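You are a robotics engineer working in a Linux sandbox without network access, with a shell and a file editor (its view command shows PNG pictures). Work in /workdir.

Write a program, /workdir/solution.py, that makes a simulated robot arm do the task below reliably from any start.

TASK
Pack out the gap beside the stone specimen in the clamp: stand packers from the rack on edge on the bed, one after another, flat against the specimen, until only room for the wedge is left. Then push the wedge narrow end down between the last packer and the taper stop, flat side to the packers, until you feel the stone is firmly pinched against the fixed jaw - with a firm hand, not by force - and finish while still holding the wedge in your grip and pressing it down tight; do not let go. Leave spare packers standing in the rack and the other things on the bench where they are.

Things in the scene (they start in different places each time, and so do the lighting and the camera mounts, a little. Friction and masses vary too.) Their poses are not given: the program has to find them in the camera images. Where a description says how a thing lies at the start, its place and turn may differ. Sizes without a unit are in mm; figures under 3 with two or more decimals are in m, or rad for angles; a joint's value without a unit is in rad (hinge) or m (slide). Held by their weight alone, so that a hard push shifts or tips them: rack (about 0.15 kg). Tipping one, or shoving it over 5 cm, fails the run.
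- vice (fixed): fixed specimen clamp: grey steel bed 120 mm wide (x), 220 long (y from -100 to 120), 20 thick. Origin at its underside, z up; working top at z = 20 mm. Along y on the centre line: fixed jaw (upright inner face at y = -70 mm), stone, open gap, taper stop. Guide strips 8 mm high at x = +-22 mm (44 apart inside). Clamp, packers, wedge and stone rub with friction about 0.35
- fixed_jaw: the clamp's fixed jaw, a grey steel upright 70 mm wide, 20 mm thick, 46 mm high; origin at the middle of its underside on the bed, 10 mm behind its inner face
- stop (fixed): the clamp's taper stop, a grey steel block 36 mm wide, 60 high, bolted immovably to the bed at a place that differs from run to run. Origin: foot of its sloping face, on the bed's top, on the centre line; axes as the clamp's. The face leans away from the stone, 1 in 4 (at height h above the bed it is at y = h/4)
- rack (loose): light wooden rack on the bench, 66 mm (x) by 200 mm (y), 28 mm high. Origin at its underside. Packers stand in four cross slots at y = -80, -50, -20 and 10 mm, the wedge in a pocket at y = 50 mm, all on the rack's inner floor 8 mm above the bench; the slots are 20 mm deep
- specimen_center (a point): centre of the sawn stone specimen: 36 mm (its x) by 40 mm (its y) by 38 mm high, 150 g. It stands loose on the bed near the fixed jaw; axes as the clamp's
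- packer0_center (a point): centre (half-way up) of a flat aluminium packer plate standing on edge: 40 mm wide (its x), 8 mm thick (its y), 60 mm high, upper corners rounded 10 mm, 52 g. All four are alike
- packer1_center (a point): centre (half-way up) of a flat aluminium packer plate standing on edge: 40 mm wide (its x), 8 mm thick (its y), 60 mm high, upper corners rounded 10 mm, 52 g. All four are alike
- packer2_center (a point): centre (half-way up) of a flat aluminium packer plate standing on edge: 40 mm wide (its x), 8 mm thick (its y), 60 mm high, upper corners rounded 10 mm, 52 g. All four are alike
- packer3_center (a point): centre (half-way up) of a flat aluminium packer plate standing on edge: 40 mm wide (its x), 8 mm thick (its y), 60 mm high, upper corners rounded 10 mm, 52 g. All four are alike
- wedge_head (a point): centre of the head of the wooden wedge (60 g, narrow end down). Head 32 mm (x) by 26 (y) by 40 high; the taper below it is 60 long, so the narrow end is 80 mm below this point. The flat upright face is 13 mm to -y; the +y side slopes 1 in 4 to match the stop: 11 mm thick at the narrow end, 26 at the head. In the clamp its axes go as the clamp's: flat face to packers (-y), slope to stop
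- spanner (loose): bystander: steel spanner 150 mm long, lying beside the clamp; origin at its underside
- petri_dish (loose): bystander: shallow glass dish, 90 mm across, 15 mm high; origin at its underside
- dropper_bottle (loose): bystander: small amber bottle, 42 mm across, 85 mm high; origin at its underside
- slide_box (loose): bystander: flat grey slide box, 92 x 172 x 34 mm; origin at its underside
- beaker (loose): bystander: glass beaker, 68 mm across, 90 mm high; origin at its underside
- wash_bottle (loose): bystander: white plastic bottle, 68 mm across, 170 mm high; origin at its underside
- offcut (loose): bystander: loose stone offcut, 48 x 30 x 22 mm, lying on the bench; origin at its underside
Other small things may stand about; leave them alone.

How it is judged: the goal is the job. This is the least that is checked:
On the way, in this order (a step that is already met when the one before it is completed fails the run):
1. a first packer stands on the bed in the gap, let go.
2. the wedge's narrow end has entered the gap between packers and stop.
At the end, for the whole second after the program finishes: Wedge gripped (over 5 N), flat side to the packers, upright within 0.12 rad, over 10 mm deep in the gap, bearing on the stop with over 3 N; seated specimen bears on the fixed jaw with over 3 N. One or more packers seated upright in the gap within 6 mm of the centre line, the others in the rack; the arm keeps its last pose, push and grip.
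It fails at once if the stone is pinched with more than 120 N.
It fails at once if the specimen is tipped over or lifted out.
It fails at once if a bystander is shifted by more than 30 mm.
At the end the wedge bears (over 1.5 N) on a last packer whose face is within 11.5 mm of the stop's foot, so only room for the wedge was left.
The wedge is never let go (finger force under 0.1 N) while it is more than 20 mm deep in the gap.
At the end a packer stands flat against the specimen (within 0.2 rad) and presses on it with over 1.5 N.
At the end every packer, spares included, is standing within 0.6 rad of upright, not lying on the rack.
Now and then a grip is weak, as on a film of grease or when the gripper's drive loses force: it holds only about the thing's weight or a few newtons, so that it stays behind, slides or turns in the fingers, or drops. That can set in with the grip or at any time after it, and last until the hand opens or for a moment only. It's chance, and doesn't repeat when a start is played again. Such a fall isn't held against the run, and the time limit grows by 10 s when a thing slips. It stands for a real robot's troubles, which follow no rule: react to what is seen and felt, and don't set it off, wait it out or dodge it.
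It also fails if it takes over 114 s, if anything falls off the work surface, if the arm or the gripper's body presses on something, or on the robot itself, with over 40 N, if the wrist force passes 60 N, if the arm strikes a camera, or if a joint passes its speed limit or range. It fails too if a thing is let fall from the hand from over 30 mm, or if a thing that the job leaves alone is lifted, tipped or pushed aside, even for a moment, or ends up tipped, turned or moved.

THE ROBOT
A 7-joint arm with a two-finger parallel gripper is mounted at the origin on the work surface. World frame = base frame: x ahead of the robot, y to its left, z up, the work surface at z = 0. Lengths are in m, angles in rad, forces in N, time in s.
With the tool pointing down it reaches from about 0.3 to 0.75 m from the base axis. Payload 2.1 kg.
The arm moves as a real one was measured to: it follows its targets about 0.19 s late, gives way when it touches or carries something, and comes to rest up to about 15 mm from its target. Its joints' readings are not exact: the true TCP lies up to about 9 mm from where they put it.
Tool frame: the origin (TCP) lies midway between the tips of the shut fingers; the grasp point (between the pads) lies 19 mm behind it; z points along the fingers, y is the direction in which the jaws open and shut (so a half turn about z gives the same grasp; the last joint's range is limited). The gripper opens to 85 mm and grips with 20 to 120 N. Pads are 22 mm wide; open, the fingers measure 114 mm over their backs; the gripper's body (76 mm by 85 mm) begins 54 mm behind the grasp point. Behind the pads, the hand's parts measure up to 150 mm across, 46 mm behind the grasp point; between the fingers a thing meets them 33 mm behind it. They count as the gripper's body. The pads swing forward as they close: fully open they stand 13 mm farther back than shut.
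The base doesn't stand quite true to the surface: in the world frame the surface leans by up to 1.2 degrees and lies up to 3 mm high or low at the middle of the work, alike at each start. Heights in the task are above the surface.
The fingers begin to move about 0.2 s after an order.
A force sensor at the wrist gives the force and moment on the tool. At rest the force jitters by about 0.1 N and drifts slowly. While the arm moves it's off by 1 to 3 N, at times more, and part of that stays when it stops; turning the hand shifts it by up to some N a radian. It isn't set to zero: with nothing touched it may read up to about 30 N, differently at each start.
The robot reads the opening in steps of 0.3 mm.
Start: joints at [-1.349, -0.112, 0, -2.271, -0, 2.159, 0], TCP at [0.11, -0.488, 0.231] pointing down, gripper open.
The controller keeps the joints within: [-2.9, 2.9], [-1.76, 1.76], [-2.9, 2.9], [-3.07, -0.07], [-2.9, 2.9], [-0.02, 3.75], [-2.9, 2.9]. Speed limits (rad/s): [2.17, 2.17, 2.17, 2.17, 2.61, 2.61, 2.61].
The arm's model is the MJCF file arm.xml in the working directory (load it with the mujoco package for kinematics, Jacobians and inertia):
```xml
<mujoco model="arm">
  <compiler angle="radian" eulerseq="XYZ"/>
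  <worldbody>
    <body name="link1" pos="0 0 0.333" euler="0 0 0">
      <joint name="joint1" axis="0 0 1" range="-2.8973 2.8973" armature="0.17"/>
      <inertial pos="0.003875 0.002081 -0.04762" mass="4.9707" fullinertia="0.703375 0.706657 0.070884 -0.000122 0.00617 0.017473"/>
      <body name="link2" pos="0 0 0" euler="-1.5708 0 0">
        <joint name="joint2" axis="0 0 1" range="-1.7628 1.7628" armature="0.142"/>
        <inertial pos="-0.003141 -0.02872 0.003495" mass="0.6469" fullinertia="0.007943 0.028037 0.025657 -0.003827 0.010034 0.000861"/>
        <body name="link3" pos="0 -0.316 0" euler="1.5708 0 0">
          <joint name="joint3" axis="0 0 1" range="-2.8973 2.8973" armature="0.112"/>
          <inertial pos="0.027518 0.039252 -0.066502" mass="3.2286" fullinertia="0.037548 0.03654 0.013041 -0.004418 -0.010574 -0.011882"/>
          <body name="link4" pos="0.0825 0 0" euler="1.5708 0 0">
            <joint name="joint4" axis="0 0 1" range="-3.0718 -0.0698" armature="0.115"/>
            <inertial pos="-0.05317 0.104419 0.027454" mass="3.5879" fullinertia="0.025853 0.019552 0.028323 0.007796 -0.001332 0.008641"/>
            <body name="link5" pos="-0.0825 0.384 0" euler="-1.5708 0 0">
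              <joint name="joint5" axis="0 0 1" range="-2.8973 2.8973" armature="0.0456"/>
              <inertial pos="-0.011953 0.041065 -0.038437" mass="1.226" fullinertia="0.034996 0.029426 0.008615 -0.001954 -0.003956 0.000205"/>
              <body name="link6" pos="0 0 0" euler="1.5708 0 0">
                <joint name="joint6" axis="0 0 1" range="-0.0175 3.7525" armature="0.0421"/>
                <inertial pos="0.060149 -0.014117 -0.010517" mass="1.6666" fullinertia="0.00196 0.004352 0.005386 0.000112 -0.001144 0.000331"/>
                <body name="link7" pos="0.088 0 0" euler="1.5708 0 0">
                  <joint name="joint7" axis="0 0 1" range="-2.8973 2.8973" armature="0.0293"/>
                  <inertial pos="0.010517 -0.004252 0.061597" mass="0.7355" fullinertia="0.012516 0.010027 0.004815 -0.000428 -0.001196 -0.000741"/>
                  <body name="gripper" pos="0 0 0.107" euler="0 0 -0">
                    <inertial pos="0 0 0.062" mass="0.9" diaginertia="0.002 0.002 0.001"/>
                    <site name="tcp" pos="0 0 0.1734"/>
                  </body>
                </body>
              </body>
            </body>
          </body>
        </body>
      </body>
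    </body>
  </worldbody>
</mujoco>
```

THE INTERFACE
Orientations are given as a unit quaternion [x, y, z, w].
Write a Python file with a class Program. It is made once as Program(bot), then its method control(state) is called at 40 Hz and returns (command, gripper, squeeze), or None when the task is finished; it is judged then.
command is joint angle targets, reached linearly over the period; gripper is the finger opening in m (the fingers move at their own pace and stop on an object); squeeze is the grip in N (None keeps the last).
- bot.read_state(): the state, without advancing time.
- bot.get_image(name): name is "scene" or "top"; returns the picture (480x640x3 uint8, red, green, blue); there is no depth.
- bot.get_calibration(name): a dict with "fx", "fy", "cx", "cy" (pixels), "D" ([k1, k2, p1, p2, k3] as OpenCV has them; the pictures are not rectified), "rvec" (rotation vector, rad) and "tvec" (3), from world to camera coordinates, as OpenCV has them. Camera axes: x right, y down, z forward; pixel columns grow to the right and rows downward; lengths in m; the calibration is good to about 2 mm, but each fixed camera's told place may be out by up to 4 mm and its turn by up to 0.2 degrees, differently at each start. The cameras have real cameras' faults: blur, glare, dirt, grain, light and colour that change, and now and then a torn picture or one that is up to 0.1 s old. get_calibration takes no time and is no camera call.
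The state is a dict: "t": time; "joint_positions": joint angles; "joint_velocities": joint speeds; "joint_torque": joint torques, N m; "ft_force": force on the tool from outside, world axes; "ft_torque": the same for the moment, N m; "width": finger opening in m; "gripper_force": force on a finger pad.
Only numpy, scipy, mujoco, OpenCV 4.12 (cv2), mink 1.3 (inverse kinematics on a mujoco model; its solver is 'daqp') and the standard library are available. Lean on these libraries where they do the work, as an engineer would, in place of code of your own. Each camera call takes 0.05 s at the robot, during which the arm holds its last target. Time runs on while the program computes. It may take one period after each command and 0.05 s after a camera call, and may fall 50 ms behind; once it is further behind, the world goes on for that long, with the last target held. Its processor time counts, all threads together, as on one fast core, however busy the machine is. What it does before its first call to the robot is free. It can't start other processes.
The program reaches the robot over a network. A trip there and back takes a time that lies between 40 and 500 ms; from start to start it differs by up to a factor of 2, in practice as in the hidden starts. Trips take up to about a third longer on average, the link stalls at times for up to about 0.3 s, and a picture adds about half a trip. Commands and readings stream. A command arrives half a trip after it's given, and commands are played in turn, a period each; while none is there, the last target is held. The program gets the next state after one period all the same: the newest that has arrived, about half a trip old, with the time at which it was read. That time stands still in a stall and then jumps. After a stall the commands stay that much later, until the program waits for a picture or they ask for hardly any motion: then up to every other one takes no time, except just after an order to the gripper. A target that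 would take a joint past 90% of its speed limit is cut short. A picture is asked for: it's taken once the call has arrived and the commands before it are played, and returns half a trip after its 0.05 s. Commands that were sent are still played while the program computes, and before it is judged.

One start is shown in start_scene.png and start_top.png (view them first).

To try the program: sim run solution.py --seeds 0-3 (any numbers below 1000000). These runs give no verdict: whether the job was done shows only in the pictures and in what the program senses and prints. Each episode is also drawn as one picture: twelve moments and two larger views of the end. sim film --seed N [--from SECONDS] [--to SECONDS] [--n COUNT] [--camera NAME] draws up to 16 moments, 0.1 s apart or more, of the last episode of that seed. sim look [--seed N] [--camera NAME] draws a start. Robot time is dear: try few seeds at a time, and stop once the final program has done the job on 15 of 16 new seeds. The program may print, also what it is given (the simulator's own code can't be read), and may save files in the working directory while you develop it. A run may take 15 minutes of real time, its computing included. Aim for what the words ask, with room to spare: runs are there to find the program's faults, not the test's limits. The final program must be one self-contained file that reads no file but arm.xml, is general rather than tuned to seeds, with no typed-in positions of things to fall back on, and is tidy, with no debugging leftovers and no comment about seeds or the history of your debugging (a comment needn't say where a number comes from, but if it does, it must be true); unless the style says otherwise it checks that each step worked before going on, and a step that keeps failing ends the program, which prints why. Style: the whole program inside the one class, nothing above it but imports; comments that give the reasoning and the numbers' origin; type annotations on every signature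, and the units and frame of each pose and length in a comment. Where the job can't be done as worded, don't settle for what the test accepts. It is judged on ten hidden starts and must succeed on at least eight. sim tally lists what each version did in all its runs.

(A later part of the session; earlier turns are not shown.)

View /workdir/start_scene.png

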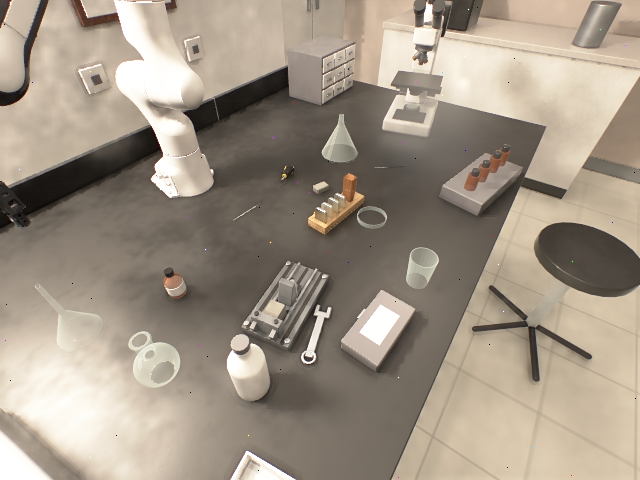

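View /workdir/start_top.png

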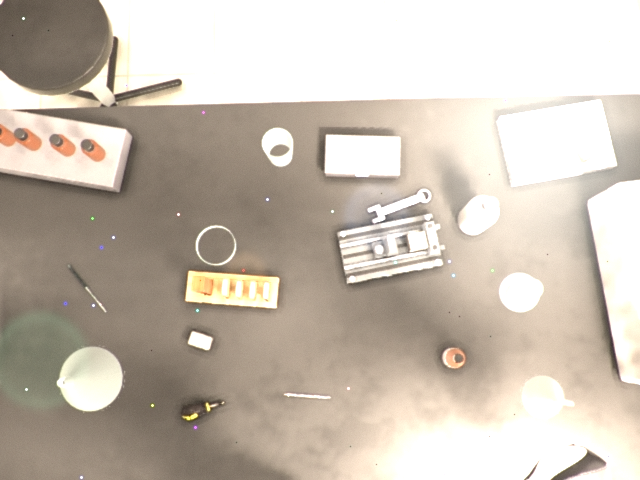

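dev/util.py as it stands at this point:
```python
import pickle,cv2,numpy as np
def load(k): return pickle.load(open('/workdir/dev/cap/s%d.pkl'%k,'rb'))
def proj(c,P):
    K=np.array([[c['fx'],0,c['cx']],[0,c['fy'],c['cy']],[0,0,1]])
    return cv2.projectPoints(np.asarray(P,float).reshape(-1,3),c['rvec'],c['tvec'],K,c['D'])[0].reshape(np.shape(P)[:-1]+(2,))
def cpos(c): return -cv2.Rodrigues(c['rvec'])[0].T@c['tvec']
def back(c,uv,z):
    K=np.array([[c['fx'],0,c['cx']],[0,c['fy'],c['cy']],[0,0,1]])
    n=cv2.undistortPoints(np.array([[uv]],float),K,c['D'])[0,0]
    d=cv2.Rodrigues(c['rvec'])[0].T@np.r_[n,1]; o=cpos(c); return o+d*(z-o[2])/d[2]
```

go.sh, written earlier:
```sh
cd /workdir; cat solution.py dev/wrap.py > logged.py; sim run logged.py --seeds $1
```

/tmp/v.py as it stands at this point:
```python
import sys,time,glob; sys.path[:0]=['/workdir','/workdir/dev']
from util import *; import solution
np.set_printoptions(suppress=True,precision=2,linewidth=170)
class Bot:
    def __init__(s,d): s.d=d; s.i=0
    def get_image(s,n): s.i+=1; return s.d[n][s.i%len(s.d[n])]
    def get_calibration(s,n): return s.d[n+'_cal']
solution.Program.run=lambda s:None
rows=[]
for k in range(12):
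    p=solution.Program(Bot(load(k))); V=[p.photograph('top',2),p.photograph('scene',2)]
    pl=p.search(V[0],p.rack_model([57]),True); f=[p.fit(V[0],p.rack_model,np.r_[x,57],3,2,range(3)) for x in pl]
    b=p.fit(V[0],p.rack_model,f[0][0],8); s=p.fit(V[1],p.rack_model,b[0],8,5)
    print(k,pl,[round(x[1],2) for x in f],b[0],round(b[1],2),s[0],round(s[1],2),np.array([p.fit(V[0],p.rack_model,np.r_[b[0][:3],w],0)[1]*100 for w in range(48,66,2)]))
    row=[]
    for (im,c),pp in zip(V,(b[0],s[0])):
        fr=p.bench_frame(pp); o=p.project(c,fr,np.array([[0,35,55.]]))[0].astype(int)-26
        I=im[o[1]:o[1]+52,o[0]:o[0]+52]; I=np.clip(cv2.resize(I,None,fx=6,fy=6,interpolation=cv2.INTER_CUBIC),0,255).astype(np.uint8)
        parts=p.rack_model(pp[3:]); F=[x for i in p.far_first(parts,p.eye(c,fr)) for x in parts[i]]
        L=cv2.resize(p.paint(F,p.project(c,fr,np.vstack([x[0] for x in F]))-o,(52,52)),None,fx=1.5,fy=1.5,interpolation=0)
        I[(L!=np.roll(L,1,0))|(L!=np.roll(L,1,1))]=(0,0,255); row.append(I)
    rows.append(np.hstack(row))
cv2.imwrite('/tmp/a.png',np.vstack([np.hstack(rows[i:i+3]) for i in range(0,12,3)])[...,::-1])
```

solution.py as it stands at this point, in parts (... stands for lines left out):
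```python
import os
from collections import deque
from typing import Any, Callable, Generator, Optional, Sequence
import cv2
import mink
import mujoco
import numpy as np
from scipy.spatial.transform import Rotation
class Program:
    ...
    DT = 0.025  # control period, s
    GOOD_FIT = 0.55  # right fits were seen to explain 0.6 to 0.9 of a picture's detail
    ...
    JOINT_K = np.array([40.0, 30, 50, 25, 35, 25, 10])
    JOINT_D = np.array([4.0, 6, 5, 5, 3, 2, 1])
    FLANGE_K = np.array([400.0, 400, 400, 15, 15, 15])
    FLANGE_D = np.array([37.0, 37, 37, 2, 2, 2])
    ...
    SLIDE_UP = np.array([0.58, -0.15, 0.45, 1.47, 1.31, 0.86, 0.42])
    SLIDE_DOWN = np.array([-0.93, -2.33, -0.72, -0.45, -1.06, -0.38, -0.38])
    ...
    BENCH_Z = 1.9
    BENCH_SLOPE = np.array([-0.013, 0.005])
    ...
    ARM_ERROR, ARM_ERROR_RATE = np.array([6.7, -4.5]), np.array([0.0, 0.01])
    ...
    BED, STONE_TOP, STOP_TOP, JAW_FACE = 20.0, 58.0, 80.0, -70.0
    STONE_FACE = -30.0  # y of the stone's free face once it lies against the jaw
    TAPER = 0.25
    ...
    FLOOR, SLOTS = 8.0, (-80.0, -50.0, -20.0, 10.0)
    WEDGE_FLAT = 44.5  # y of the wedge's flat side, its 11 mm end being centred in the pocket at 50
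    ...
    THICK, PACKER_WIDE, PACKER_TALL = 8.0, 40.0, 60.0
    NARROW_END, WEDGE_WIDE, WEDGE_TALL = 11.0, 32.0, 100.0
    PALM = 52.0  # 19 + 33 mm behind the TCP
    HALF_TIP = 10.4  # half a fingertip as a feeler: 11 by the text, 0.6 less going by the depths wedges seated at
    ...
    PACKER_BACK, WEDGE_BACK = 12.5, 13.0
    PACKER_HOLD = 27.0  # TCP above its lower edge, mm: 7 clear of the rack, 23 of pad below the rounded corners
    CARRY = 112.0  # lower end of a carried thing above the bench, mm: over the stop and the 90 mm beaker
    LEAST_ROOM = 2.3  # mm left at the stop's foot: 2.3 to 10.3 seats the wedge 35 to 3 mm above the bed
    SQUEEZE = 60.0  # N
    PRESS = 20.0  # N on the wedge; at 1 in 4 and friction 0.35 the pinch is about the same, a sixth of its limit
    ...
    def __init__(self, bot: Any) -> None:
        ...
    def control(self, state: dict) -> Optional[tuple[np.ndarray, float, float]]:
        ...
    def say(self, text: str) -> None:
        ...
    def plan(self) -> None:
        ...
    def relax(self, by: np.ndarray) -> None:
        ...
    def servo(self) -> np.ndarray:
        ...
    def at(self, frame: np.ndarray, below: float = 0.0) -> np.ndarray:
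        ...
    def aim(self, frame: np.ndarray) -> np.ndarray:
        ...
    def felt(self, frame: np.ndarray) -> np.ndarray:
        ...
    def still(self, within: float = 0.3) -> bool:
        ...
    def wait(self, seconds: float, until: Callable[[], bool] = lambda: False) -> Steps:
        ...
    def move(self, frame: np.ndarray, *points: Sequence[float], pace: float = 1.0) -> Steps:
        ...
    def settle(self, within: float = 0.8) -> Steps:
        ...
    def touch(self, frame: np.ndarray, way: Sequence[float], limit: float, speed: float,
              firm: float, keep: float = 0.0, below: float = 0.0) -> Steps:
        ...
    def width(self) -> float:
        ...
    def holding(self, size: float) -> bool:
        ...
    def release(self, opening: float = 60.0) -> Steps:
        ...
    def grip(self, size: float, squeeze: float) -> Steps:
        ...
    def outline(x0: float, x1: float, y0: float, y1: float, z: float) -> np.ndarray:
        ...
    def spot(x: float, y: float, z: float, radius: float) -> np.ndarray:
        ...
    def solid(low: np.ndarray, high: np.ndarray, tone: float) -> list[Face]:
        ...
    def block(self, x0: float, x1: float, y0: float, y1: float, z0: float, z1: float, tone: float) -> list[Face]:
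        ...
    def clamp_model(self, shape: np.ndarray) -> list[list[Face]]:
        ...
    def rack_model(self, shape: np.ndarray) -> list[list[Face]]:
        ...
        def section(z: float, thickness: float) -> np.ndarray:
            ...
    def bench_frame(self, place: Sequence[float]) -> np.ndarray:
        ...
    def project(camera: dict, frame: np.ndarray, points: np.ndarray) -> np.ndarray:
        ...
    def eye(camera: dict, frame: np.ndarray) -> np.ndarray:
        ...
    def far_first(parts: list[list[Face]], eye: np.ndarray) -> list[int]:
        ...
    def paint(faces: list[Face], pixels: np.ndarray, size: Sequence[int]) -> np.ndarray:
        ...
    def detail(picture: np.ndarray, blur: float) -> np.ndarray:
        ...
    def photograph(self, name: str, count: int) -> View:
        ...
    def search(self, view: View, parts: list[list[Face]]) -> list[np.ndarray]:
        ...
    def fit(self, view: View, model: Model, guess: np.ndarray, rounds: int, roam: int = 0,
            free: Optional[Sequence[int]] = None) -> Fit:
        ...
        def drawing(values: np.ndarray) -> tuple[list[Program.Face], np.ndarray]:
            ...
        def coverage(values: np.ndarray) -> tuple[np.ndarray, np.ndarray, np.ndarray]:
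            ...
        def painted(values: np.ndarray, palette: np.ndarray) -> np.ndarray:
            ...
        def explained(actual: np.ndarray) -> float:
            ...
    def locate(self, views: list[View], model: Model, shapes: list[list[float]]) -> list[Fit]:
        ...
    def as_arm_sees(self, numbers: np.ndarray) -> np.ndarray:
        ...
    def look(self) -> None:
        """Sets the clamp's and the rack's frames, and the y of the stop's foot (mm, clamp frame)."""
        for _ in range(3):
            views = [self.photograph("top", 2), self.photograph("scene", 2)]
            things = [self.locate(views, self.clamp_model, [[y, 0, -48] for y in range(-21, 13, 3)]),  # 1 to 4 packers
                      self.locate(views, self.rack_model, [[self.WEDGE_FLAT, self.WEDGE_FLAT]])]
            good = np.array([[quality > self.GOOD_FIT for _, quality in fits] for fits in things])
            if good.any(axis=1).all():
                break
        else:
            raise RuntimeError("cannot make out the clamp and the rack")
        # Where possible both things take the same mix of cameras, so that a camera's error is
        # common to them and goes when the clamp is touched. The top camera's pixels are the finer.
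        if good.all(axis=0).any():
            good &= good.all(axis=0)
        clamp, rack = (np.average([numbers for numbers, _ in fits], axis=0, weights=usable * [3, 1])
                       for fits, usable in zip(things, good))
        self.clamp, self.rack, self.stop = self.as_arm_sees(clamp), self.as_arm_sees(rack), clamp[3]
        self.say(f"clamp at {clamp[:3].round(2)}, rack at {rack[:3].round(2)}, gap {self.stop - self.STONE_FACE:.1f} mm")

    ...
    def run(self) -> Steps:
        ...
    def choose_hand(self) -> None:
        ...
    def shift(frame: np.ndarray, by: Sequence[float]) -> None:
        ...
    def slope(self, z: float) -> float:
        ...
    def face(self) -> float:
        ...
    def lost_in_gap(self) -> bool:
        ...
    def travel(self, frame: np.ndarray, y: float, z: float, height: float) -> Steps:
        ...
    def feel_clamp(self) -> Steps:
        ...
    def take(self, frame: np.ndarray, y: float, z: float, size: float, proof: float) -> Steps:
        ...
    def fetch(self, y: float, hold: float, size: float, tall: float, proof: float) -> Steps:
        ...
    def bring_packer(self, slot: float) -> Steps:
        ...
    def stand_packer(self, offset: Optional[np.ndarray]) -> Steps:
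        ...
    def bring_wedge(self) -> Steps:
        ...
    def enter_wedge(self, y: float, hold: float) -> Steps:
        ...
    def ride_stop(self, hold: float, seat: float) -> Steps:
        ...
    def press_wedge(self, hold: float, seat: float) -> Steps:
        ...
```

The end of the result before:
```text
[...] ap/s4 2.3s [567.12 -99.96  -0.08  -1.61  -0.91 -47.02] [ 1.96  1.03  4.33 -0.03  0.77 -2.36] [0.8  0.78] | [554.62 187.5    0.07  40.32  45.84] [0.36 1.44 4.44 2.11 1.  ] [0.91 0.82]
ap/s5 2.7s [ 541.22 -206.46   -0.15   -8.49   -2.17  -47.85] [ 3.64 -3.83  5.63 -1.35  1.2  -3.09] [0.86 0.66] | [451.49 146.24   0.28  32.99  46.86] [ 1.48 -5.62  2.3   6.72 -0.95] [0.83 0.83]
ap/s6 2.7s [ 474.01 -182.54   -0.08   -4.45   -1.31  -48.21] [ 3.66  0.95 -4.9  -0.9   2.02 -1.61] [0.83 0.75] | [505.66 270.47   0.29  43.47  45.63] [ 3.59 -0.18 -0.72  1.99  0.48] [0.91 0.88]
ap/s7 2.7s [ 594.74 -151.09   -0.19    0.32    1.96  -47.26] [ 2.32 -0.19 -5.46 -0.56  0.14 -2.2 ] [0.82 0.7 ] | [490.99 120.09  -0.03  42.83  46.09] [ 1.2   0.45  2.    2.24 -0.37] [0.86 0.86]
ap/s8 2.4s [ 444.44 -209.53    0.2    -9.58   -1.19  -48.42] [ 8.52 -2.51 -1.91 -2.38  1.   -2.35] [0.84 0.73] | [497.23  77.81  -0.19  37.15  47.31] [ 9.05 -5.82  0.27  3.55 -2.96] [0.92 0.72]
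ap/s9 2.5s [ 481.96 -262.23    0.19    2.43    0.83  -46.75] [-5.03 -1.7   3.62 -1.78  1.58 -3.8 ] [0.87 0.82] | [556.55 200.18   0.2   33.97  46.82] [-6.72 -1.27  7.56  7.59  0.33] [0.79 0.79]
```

```bash
cd /workdir; sed -i 's/usable \* \[3, 1\]/usable * [5, 1]/' solution.py; cat > /tmp/v.py <<'E'
import sys,time,glob; sys.path[:0]=['/workdir','/workdir/dev']
from util import *; import solution
np.set_printoptions(suppress=True,precision=2,linewidth=170)
class Bot:
    def __init__(s,d): s.d=d; s.i=0
    def get_image(s,n): s.i+=1; return s.d[n][s.i%len(s.d[n])]
    def get_calibration(s,n): return s.d[n+'_cal']
rows=[]
for k in('*19188','*21764','s3'):
    p=solution.Program(Bot(pickle.load(open(glob.glob('dev/cap/%s.pkl'%k)[0],'rb')))); V=[p.photograph('top',2),p.photograph('scene',2)]
    f=p.locate(V,p.rack_model,[[44.5,44.5]]); g=p.fit(V[0],p.rack_model,f[0][0],10,3); print(f[0],g)
    row=[]
    for (im,c),(pp,_) in zip([V[0]]+V,[g]+f):
        fr=p.bench_frame(pp); o=p.project(c,fr,np.array([[0,0,45.]]))[0].astype(int)-[55,35]
        I=im[o[1]:o[1]+70,o[0]:o[0]+110]; I=np.clip(cv2.resize(I,None,fx=6,fy=6,interpolation=cv2.INTER_CUBIC),0,255).astype(np.uint8)
        parts=p.rack_model(pp[3:]); F=[x for i in p.far_first(parts,p.eye(c,fr)) for x in parts[i]]
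        L=cv2.resize(p.paint(F,p.project(c,fr,np.vstack([x[0] for x in F]))-o,(70,110)),None,fx=1.5,fy=1.5,interpolation=0)
        I[(L!=np.roll(L,1,0))|(L!=np.roll(L,1,1))]=(0,0,255); row.append(I)
    rows.append(np.hstack(row))
cv2.imwrite('/tmp/a.png',np.vstack(rows)[...,::-1])
def job(f):
    out=[]
    for blind in(None,'top','scene'):
        d=pickle.load(open(f,'rb'))
        if blind: d[blind]=[np.clip(np.random.normal(253,2,x.shape),0,255).astype(np.uint8) for x in d[blind]]
        p=solution.Program(Bot(d)); p.say=lambda t:None
        try: p.look(); out.append(np.r_[p.clamp[:2,3],p.clamp[1,0]*100,p.stop,p.rack[:2,3],p.rack[1,0]*100,p.rack[0,0]*10])
        except RuntimeError: out.append(np.full(8,np.nan))
    return (out[1]-out[0]).round(0),(out[2]-out[0]).round(0)
from multiprocessing import Pool
for r in Pool(4).map(job,sorted(glob.glob('dev/cap/*.pkl'))): print(*r)
E
export OMP_NUM_THREADS=1 OPENBLAS_NUM_THREADS=1; python /tmp/v.py
```

View /tmp/a.png

```text
(array([638.86, 133.79,  -0.14,  39.39,  47.91]), 0.6381734609603882) (array([639.38, 133.85,  -0.14,  39.16,  48.17]), 0.6371521949768066)
(array([456.62, 328.67,  -0.04,  41.13,  44.96]), 0.6790753602981567) (array([456.62, 328.67,  -0.04,  41.14,  45.01]), 0.6790780425071716)
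(array([620.66, 185.8 ,   0.17,  39.94,  46.21]), 0.7437951564788818) (array([620.65, 185.79,   0.17,  39.9 ,  46.25]), 0.743625819683075)
[ 4.  5. -1.  0.  5.  5. -0.  0.] [-1. -1.  0.  0. -1. -1.  0. -0.]
[-4. -4.  0. -0. -4. -4. -0.  0.] [ 1.  1. -0.  0.  1.  1. -0.  0.]
[  2. -13.  -0.  -2.   1. -19.  -0.   0.] [-0.  3.  0.  0. -0.  4.  0. -0.]
[ 3. -1.  0. -1.  3. -2. -0. -0.] [-1.  0. -0.  0. -1.  0. -0. -0.]
[ 8. -3. -0.  1.  9. -7.  0. -0.] [-2.  1.  0. -0. -2.  1. -0.  0.]
[-8. -7.  0. -0. -7. -5.  0.  0.] [ 2.  1. -0.  0.  1.  1. -0. -0.]
[ 5.  0.  0. -2.  5. -2.  1.  0.] [-1. -0. -0.  0. -1.  0. -0. -0.]
[-0. -0.  0. -1. -1.  1.  1.  0.] [ 0.  0. -0.  0.  0. -0. -0. -0.]
[ 0.  1. -1. -1.  0. -1. -0. -0.] [-0. -0.  0.  0. -0.  0.  0.  0.]
[4. 8. 0. 0. 4. 7. 0. 0.] [-1. -2. -0. -0. -1. -1. -0. -0.]
[11. -5. -1. -2. 14. -8. -0.  0.] [-2.  1.  0.  0. -3.  2.  0. -0.]
[ 1.  3.  0. -2.  0.  1.  0.  0.] [-0. -1. -0.  0. -0. -0. -0. -0.]
[-3. -2. -0. -1. -4. -4.  0.  0.] [ 1.  0.  0.  0.  1.  1. -0. -0.]
[ 3. -7. -0. -1.  2. -9.  0.  0.] [-1.  1.  0.  0. -0.  2. -0. -0.]
[ 4. -6. -0. -1.  4. -9.  1.  0.] [-1.  1.  0.  0. -1.  2. -0. -0.]
[ 2.  7. -0. -1.  1.  9. -0. -0.] [-0. -1.  0.  0. -0. -2.  0.  0.]
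[nan nan nan nan nan nan nan nan] [-1.  1.  0.  0. -1.  1. -0.  0.]
[ 1. -6.  0. -1.  1. -6.  0. -0.] [-0.  1. -0.  0. -0.  1. -0.  0.]
[nan nan nan nan nan nan nan nan] [-0.  1. -0.  0. -0.  3. -0. -0.]
[  1.  -8.  -0.  -2.   1. -10.  -0.   0.] [-0.  2.  0.  0. -0.  2.  0. -0.]
[ 5.  5. -0. -1.  4.  4.  0.  0.] [-1. -1.  0.  0. -1. -1.  0.  0.]
[ 1.  0. -0. -1.  2. -3.  0.  0.] [-0. -0.  0.  0. -0.  1. -0. -0.]
[ 7. -1. -0. -2.  6. -3.  0. -0.] [-1.  0. -0.  0. -1.  1. -0.  0.]
[-2. -4. -0. -0. -1. -3. -1. -0.] [0. 1. 0. 0. 0. 1. 0. 0.]
[nan nan nan nan nan nan nan nan] [ 1.  0. -0.  0.  1.  0. -0. -0.]
[  5.  -8.  -0.  -2.   5. -11.  -0.   0.] [-1.  2.  0.  0. -1.  2.  0. -0.]
[nan nan nan nan nan nan nan nan] [-1. -0.  0. -0. -0. -0. -0.  0.]
[ 4. -3. -0. -3.  3. -4. -0. -0.] [-1.  1.  0.  1. -1.  1. -0. -0.]
[-3. -2.  0. -1. -3. -2. -0.  0.] [ 1.  0. -0.  0.  1.  0.  0. -0.]
[ 2. -0. -0. -1.  0. -2.  0. -0.] [-0.  0. -0.  0. -0.  1. -0.  0.]
[ 2.  1.  0. -0.  0.  2.  0. -0.] [-0. -0. -0.  0. -0. -0. -0.  0.]
[nan nan nan nan nan nan nan nan] [-1.  1. -0.  0. -0.  1. -0.  0.]
[ 3.  1. -0. -1.  3. -0. -0.  0.] [-1. -0.  0.  0. -1.  0.  0. -0.]
[ 2. -0. -1. -1.  2.  0. -0. -0.] [-0.  0.  0.  0. -0. -0. -0. -0.]
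[ 7. -3. -0. -1.  8. -5. -0. -0.] [-1.  0.  0.  0. -1.  1. -0. -0.]
[nan nan nan nan nan nan nan nan] [ 1.  0. -0.  0.  1.  0. -0.  0.]
```

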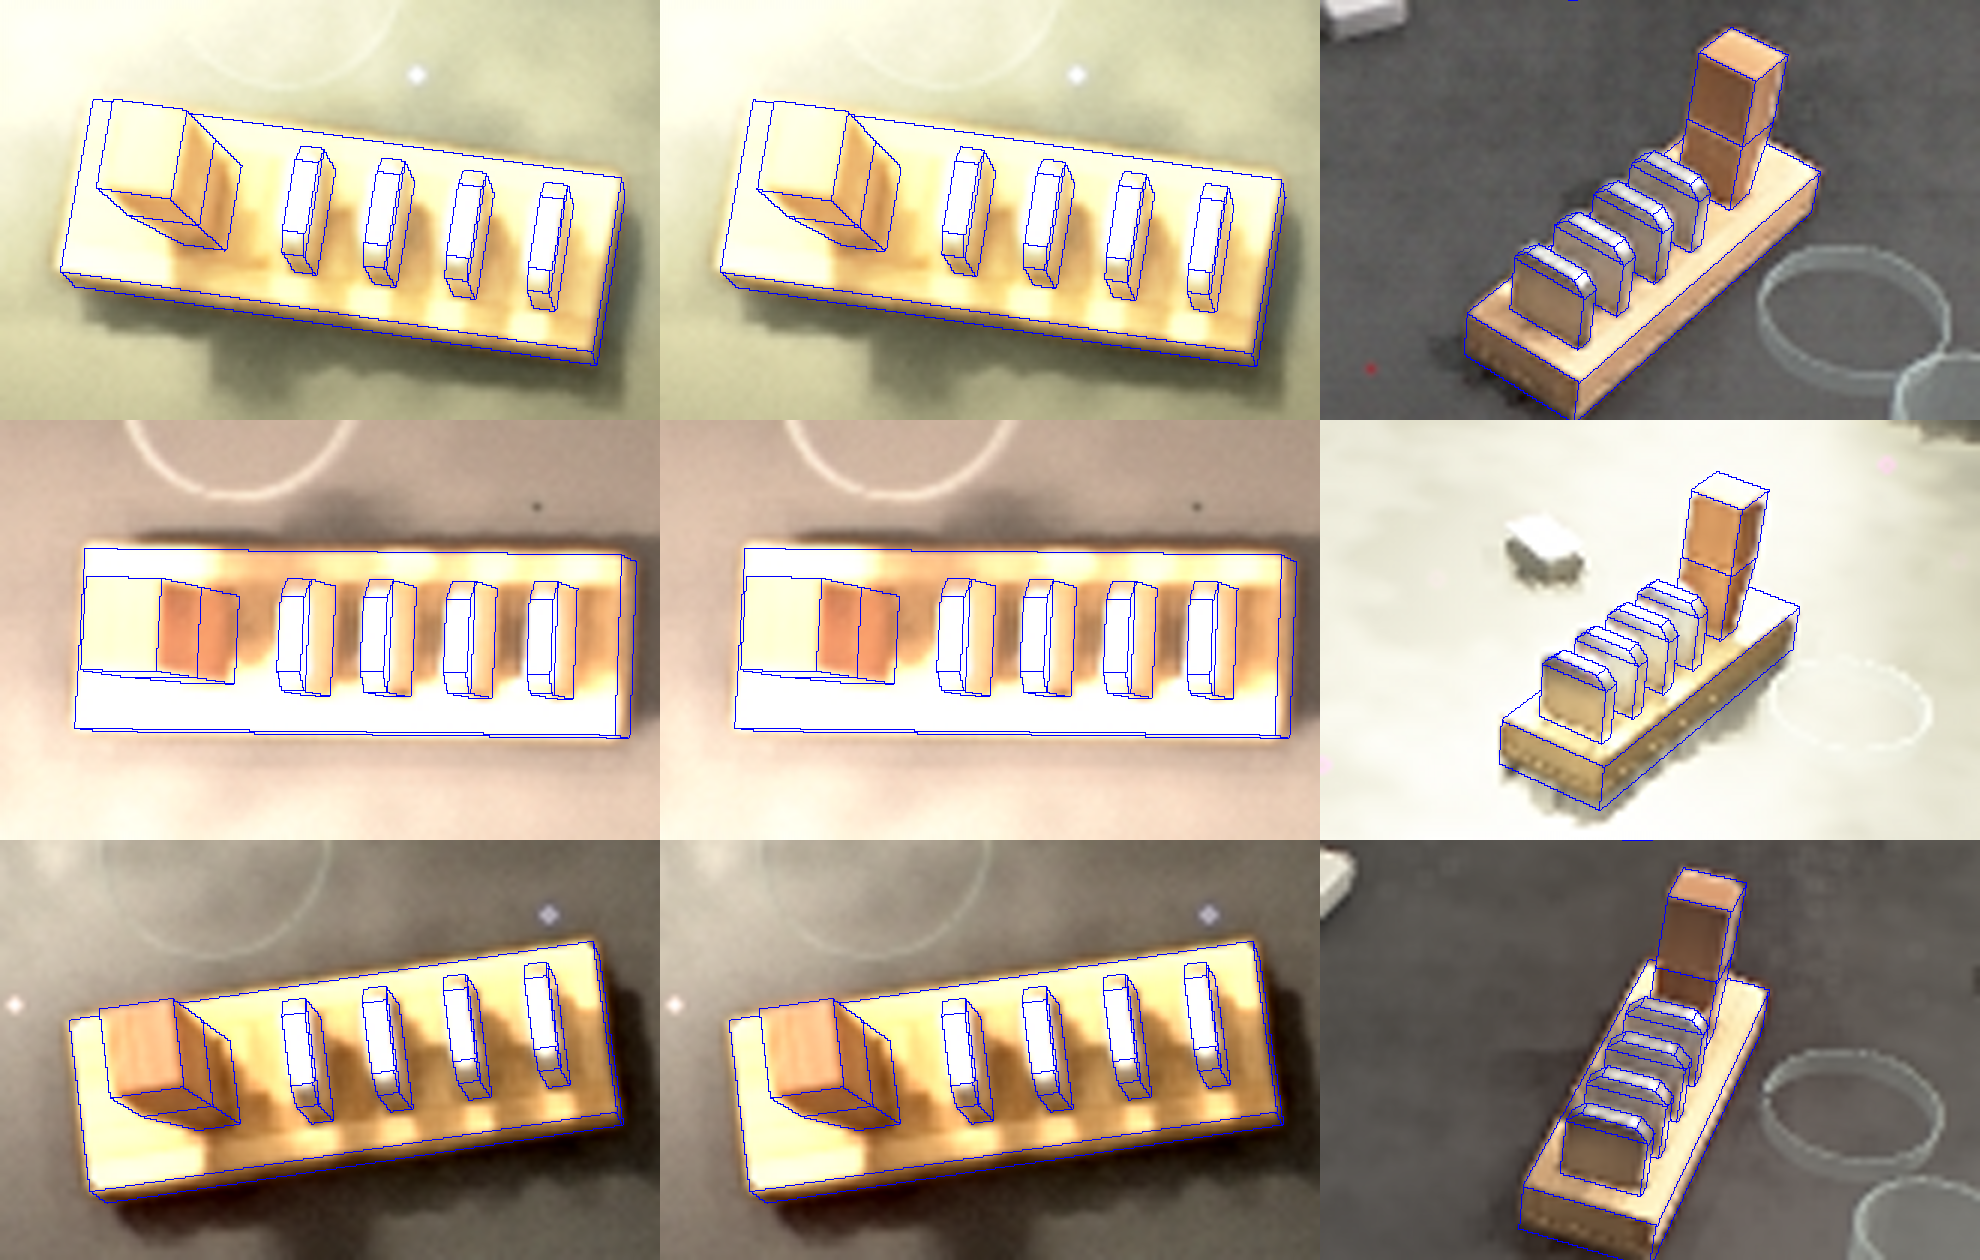

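```bash
cd /workdir; python - <<'E'
s=open('solution.py').read()
a='''            good = np.array([[quality > self.GOOD_FIT for _, quality in fits] for fits in things])
            if good.any(axis=1).all():
                break
'''
assert a in s
s=s.replace(a,'''            qualities = np.array([[quality for _, quality in fits] for fits in things])
            if (qualities.max(axis=1) > self.GOOD_FIT).all():
                break
''').replace('''        if good.all(axis=0).any():''','''        good = qualities > 0.85 * self.GOOD_FIT  # hard shadows lower a fit that the other camera bears out
        if good.all(axis=0).any():''')
open('solution.py','w').write(s)
E
export OMP_NUM_THREADS=1 OPENBLAS_NUM_THREADS=1; time python dev/mock.py "[(300+i,f) for i,f in enumerate((w,t,c,d,fr) for w in 'flw' for t in (1.3,2.5,3.5,4.2,5,6,7) for c,d,fr in ((.75,99,1),(.7,99,.3),(2.5,99,1),(.35,.15,.1),(.4,99,.2)))]" f > /tmp/o.txt; grep -v ') ok' /tmp/o.txt | grep -v 'stands, '| cut -c1-190; grep ') ok.*giving' /tmp/o.txt
```

```bash
cd /workdir; mv dev/logs/* dev/old/; bash dev/go.sh 102,118,110,119
```

```text
(308, ('f', 2.5, 0.35, 0.15, 0.1)) FAIL {'ptilt'} gap 22.6 t 70 peak 20 pinch 16 tilts [1.57 0.01 0.   0.   0.03]  69.0 the stone is pinched, but 1 packer(s) lie where they fell
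       20.5 the packer has left the fingers: trying its slot again
       26.3 no packer in the slot at y = -80 mm
       69.0 pressing with 19.3 N, finger force 58 N, narrow end at z = 42.2 mm, due at 40.3
       69.0 the stone is pinched, but 1 packer(s) lie where they fell
(339, ('l', 1.3, 0.4, 99, 0.2)) FAIL {'count', 'grip', 'loose', 'ptilt'} gap 16.9 t 39 peak 18 pinch 0 tilts [1.57 0.   0.   0.   0.06]  37.2 giving up: the packer has fallen out of reach
       18.8 the packer has left the fingers: trying its slot again
       34.8 the packer is not seated: gripping it again where it is
       37.2 giving up: the packer has fallen out of reach
(343, ('l', 2.5, 0.35, 0.15, 0.1)) FAIL {'ptilt'} gap 11.5 t 58 peak 21 pinch 17 tilts [1.57 0.01 0.   0.   0.04]  56.2 the stone is pinched, but 1 packer(s) lie where they fell
       21.9 the packer has left the fingers: trying its slot again
       28.2 no packer in the slot at y = -80 mm
       56.2 pressing with 20.1 N, finger force 59 N, narrow end at z = 52.2 mm, due at 52.0
       56.2 the stone is pinched, but 1 packer(s) lie where they fell
(344, ('l', 2.5, 0.4, 99, 0.2)) FAIL {'ptilt'} gap 13.7 t 58 peak 21 pinch 14 tilts [1.57 0.01 0.   0.   0.04]  56.4 the stone is pinched, but 1 packer(s) lie where they fell
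       21.4 the packer has left the fingers: trying its slot again
       28.0 no packer in the slot at y = -80 mm
       56.4 pressing with 20.5 N, finger force 59 N, narrow end at z = 45.9 mm, due at 45.0
       56.4 the stone is pinched, but 1 packer(s) lie where they fell
(349, ('l', 3.5, 0.4, 99, 0.2)) FAIL {'loose', 'ptilt'} gap 30.7 t 76 peak 20 pinch 19 tilts [0.01 0.   0.3  0.   0.06] 
       50.2 the packer is not seated: gripping it again where it is
       66.9 the wedge is blocked at the mouth: trying beside it
       68.3 the wedge is blocked at the mouth: trying beside it
       75.0 pressing with 20.2 N, finger force 58 N, narrow end at z = 43.1 mm, due at 39.1
       75.0 done: the stone is pinched
(373, ('w', 1.3, 0.35, 0.15, 0.1)) FAIL {'wtilt', 'loose', 'grip'} gap 22.5 t 74 peak 13 pinch 0 tilts [0.   0.   0.   0.   1.95]  72.4 giving up: the wedge is not in its pocket
       52.9 the wedge is blocked at the mouth: trying beside it
       56.3 the wedge is blocked at the mouth: trying beside it
       58.3 the wedge is blocked at the mouth: trying beside it
       61.7 the wedge does not enter in a sound grip: taking it afresh from its pocket
       72.4 giving up: the wedge is not in its pocket
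(378, ('w', 2.5, 0.35, 0.15, 0.1)) FAIL {'wtilt', 'loose'} gap 19.9 t 58 peak 25 pinch 0 tilts [0.   0.   0.   0.   0.33] 
       57.0 pressing with 21.2 N, finger force 19 N, narrow end at z = 68.9 mm, due at 51.3
       57.0 done: the stone is pinched
(379, ('w', 2.5, 0.4, 99, 0.2)) FAIL {'wtilt', 'loose', 'grip'} gap 30.7 t 70 peak 10 pinch 1 tilts [0.   0.   0.   0.   1.57]  68.5 giving up: the wedge is not in its pocket
       62.8 the wedge has left the fingers: trying its pocket again
       68.5 giving up: the wedge is not in its pocket
(383, ('w', 3.5, 0.35, 0.15, 0.1)) FAIL {'wtilt', 'loose'} gap 16.2 t 44 peak 22 pinch 0 tilts [0.   0.   0.   0.   0.31]  42.2 giving up: the hand ran into something
       32.1 the wedge is blocked at the mouth: trying beside it
       34.1 the wedge is blocked at the mouth: trying beside it
       37.2 the wedge is blocked at the mouth: trying beside it
       40.3 the wedge does not enter in a sound grip: taking it afresh from its pocket
       42.2 giving up: the hand ran into something
(384, ('w', 3.5, 0.4, 99, 0.2)) FAIL {'letgo'} gap 17.3 t 47 peak 21 pinch 27 tilts [0.01 0.   0.   0.   0.01] 
       34.4 the wedge is blocked at the mouth: trying beside it
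       35.9 the wedge is blocked at the mouth: trying beside it
       37.5 the wedge is blocked at the mouth: trying beside it
       40.0 the wedge has dropped into the gap: gripping it there
       45.1 pressing with 20.6 N, finger force 59 N, narrow end at z = 30.0 mm, due at 28.6
       45.1 done: the stone is pinched
(388, ('w', 4.2, 0.35, 0.15, 0.1)) FAIL {'wtilt', 'loose', 'grip'} gap 24.6 t 65 peak 13 pinch 0 tilts [0.   0.   0.   0.   1.94]  63.2 giving up: the wedge is not in its pocket
       44.8 the wedge is blocked at the mouth: trying beside it
       48.0 the wedge is blocked at the mouth: trying beside it
       51.1 the wedge is blocked at the mouth: trying beside it
       54.2 the wedge does not enter in a sound grip: taking it afresh from its pocket
       63.2 giving up: the wedge is not in its pocket
(397, ('w', 6, 2.5, 99, 1)) FAIL {'loose'} gap 32.2 t 71 peak 20 pinch 2 tilts [0. 0. 0. 0. 0.] 
       69.5 pressing with 19.6 N, finger force 59 N, narrow end at z = 26.8 mm, due at 33.4
       69.5 done: the stone is pinched
(398, ('w', 6, 0.35, 0.15, 0.1)) FAIL {'wtilt', 'loose', 'grip'} gap 30.0 t 80 peak 24 pinch 0 tilts [0.   0.   0.   0.   1.94]  78.0 giving up: the wedge is not in its pocket
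       67.2 the wedge does not enter in a sound grip: taking it afresh from its pocket
       78.0 giving up: the wedge is not in its pocket
13 of 105 failed

real	5m52.679s
user	22m45.074s
sys	0m0.301s
```

```text
seed 102: ran (57.34 s, 1.98 s of it while the program computed)
  peaks (forces smoothed over 0.04 s; joint_speed as a share of its limit): {'wrist_N': 20.26, 'joint_speed': 0.6}
  printed:
       0.0 s  clamp at [ 452.69 -180.67   -0.14], rack at [418.06 144.37   0.03], gap 21.5 mm
      15.6 s  clamp felt [-2.6 -0.6  0. ] mm from where it was seen
      15.6 s  gap 22.4 mm by touch: 2 packer(s)
      27.9 s  packer 1 stands, [-0.1 -0.9  0.3] mm from the expected place
      39.5 s  packer 2 stands, [-0.  -0.1  0. ] mm from the expected place
      55.3 s  pressing with 20.1 N, finger force 62 N, narrow end at z = 39.0 mm, due at 38.3
      55.3 s  done: the stone is pinched
    log 05345
seed 118: ran (54.8 s, 2.12 s of it while the program computed)
  peaks (forces smoothed over 0.04 s; joint_speed as a share of its limit): {'wrist_N': 20.48, 'joint_speed': 0.61}
  printed:
       0.0 s  clamp at [ 639.99 -158.17   -0.2 ], rack at [457.07 326.19  -0.04], gap 13.6 mm
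      17.3 s  clamp felt [ 0.5 -3.5  0.3] mm from where it was seen
      17.3 s  gap 15.4 mm by touch: 1 packer(s)
      31.1 s  the packer hangs askew: squaring it up
      32.2 s  packer 1 stands after a slip, [ 0.6 -2.2  0.3] mm from the expected place
      38.3 s  weak grip (slid -0.0 mm, finger force 44 N): gripping again
      52.6 s  pressing with 21.1 N, finger force 63 N, narrow end at z = 40.6 mm, due at 34.5
      52.6 s  done: the stone is pinched
    log 01324
seed 110: ran (82.96 s, 2.23 s of it while the program computed)
  peaks (forces smoothed over 0.04 s; joint_speed as a share of its limit): {'wrist_N': 21.02, 'joint_speed': 0.52}
  printed:
       0.0 s  clamp at [ 626.34 -180.22    0.  ], rack at [530.25 196.01   0.08], gap 29.7 mm
      17.4 s  clamp felt [ 6.  -1.   0.3] mm from where it was seen
      17.4 s  gap 30.9 mm by touch: 3 packer(s)
      31.5 s  packer 1 stands after a slip, [0.2 0.9 0.3] mm from the expected place
      46.7 s  packer 2 stands after a slip, [ 1.5 -0.1  0.2] mm from the expected place
      61.2 s  packer 3 stands, [1.4 3.  0.2] mm from the expected place
      71.3 s  the wedge is blocked at the mouth: trying beside it
      72.9 s  the wedge is blocked at the mouth: trying beside it
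      80.4 s  pressing with 21.3 N, finger force 62 N, narrow end at z = 37.2 mm, due at 36.5
      80.4 s  done: the stone is pinched
    log 03824
seed 119: ran (49.11 s, 2.55 s of it while the program computed)
  peaks (forces smoothed over 0.04 s; joint_speed as a share of its limit): {'wrist_N': 20.41, 'joint_speed': 0.57}
  printed:
       0.0 s  clamp at [ 622.15 -228.16   -0.25], rack at [504.18 187.27   0.1 ], gap 13.9 mm
      17.2 s  clamp felt [-0.9 -5.4  0.4] mm from where it was seen
      17.2 s  gap 13.5 mm by touch: 1 packer(s)
      30.1 s  packer 1 stands, [-0.5 -2.5  0.5] mm from the expected place
      46.8 s  pressing with 20.3 N, finger force 62 N, narrow end at z = 42.1 mm, due at 41.9
      46.8 s  done: the stone is pinched
    log 02403
seed 102 drawn, picture: /workdir/pics/film_59_102.png
seed 110 drawn, picture: /workdir/pics/film_59_110.png
seed 118 drawn, picture: /workdir/pics/film_59_118.png
seed 119 drawn, picture: /workdir/pics/film_59_119.png
4 run
```

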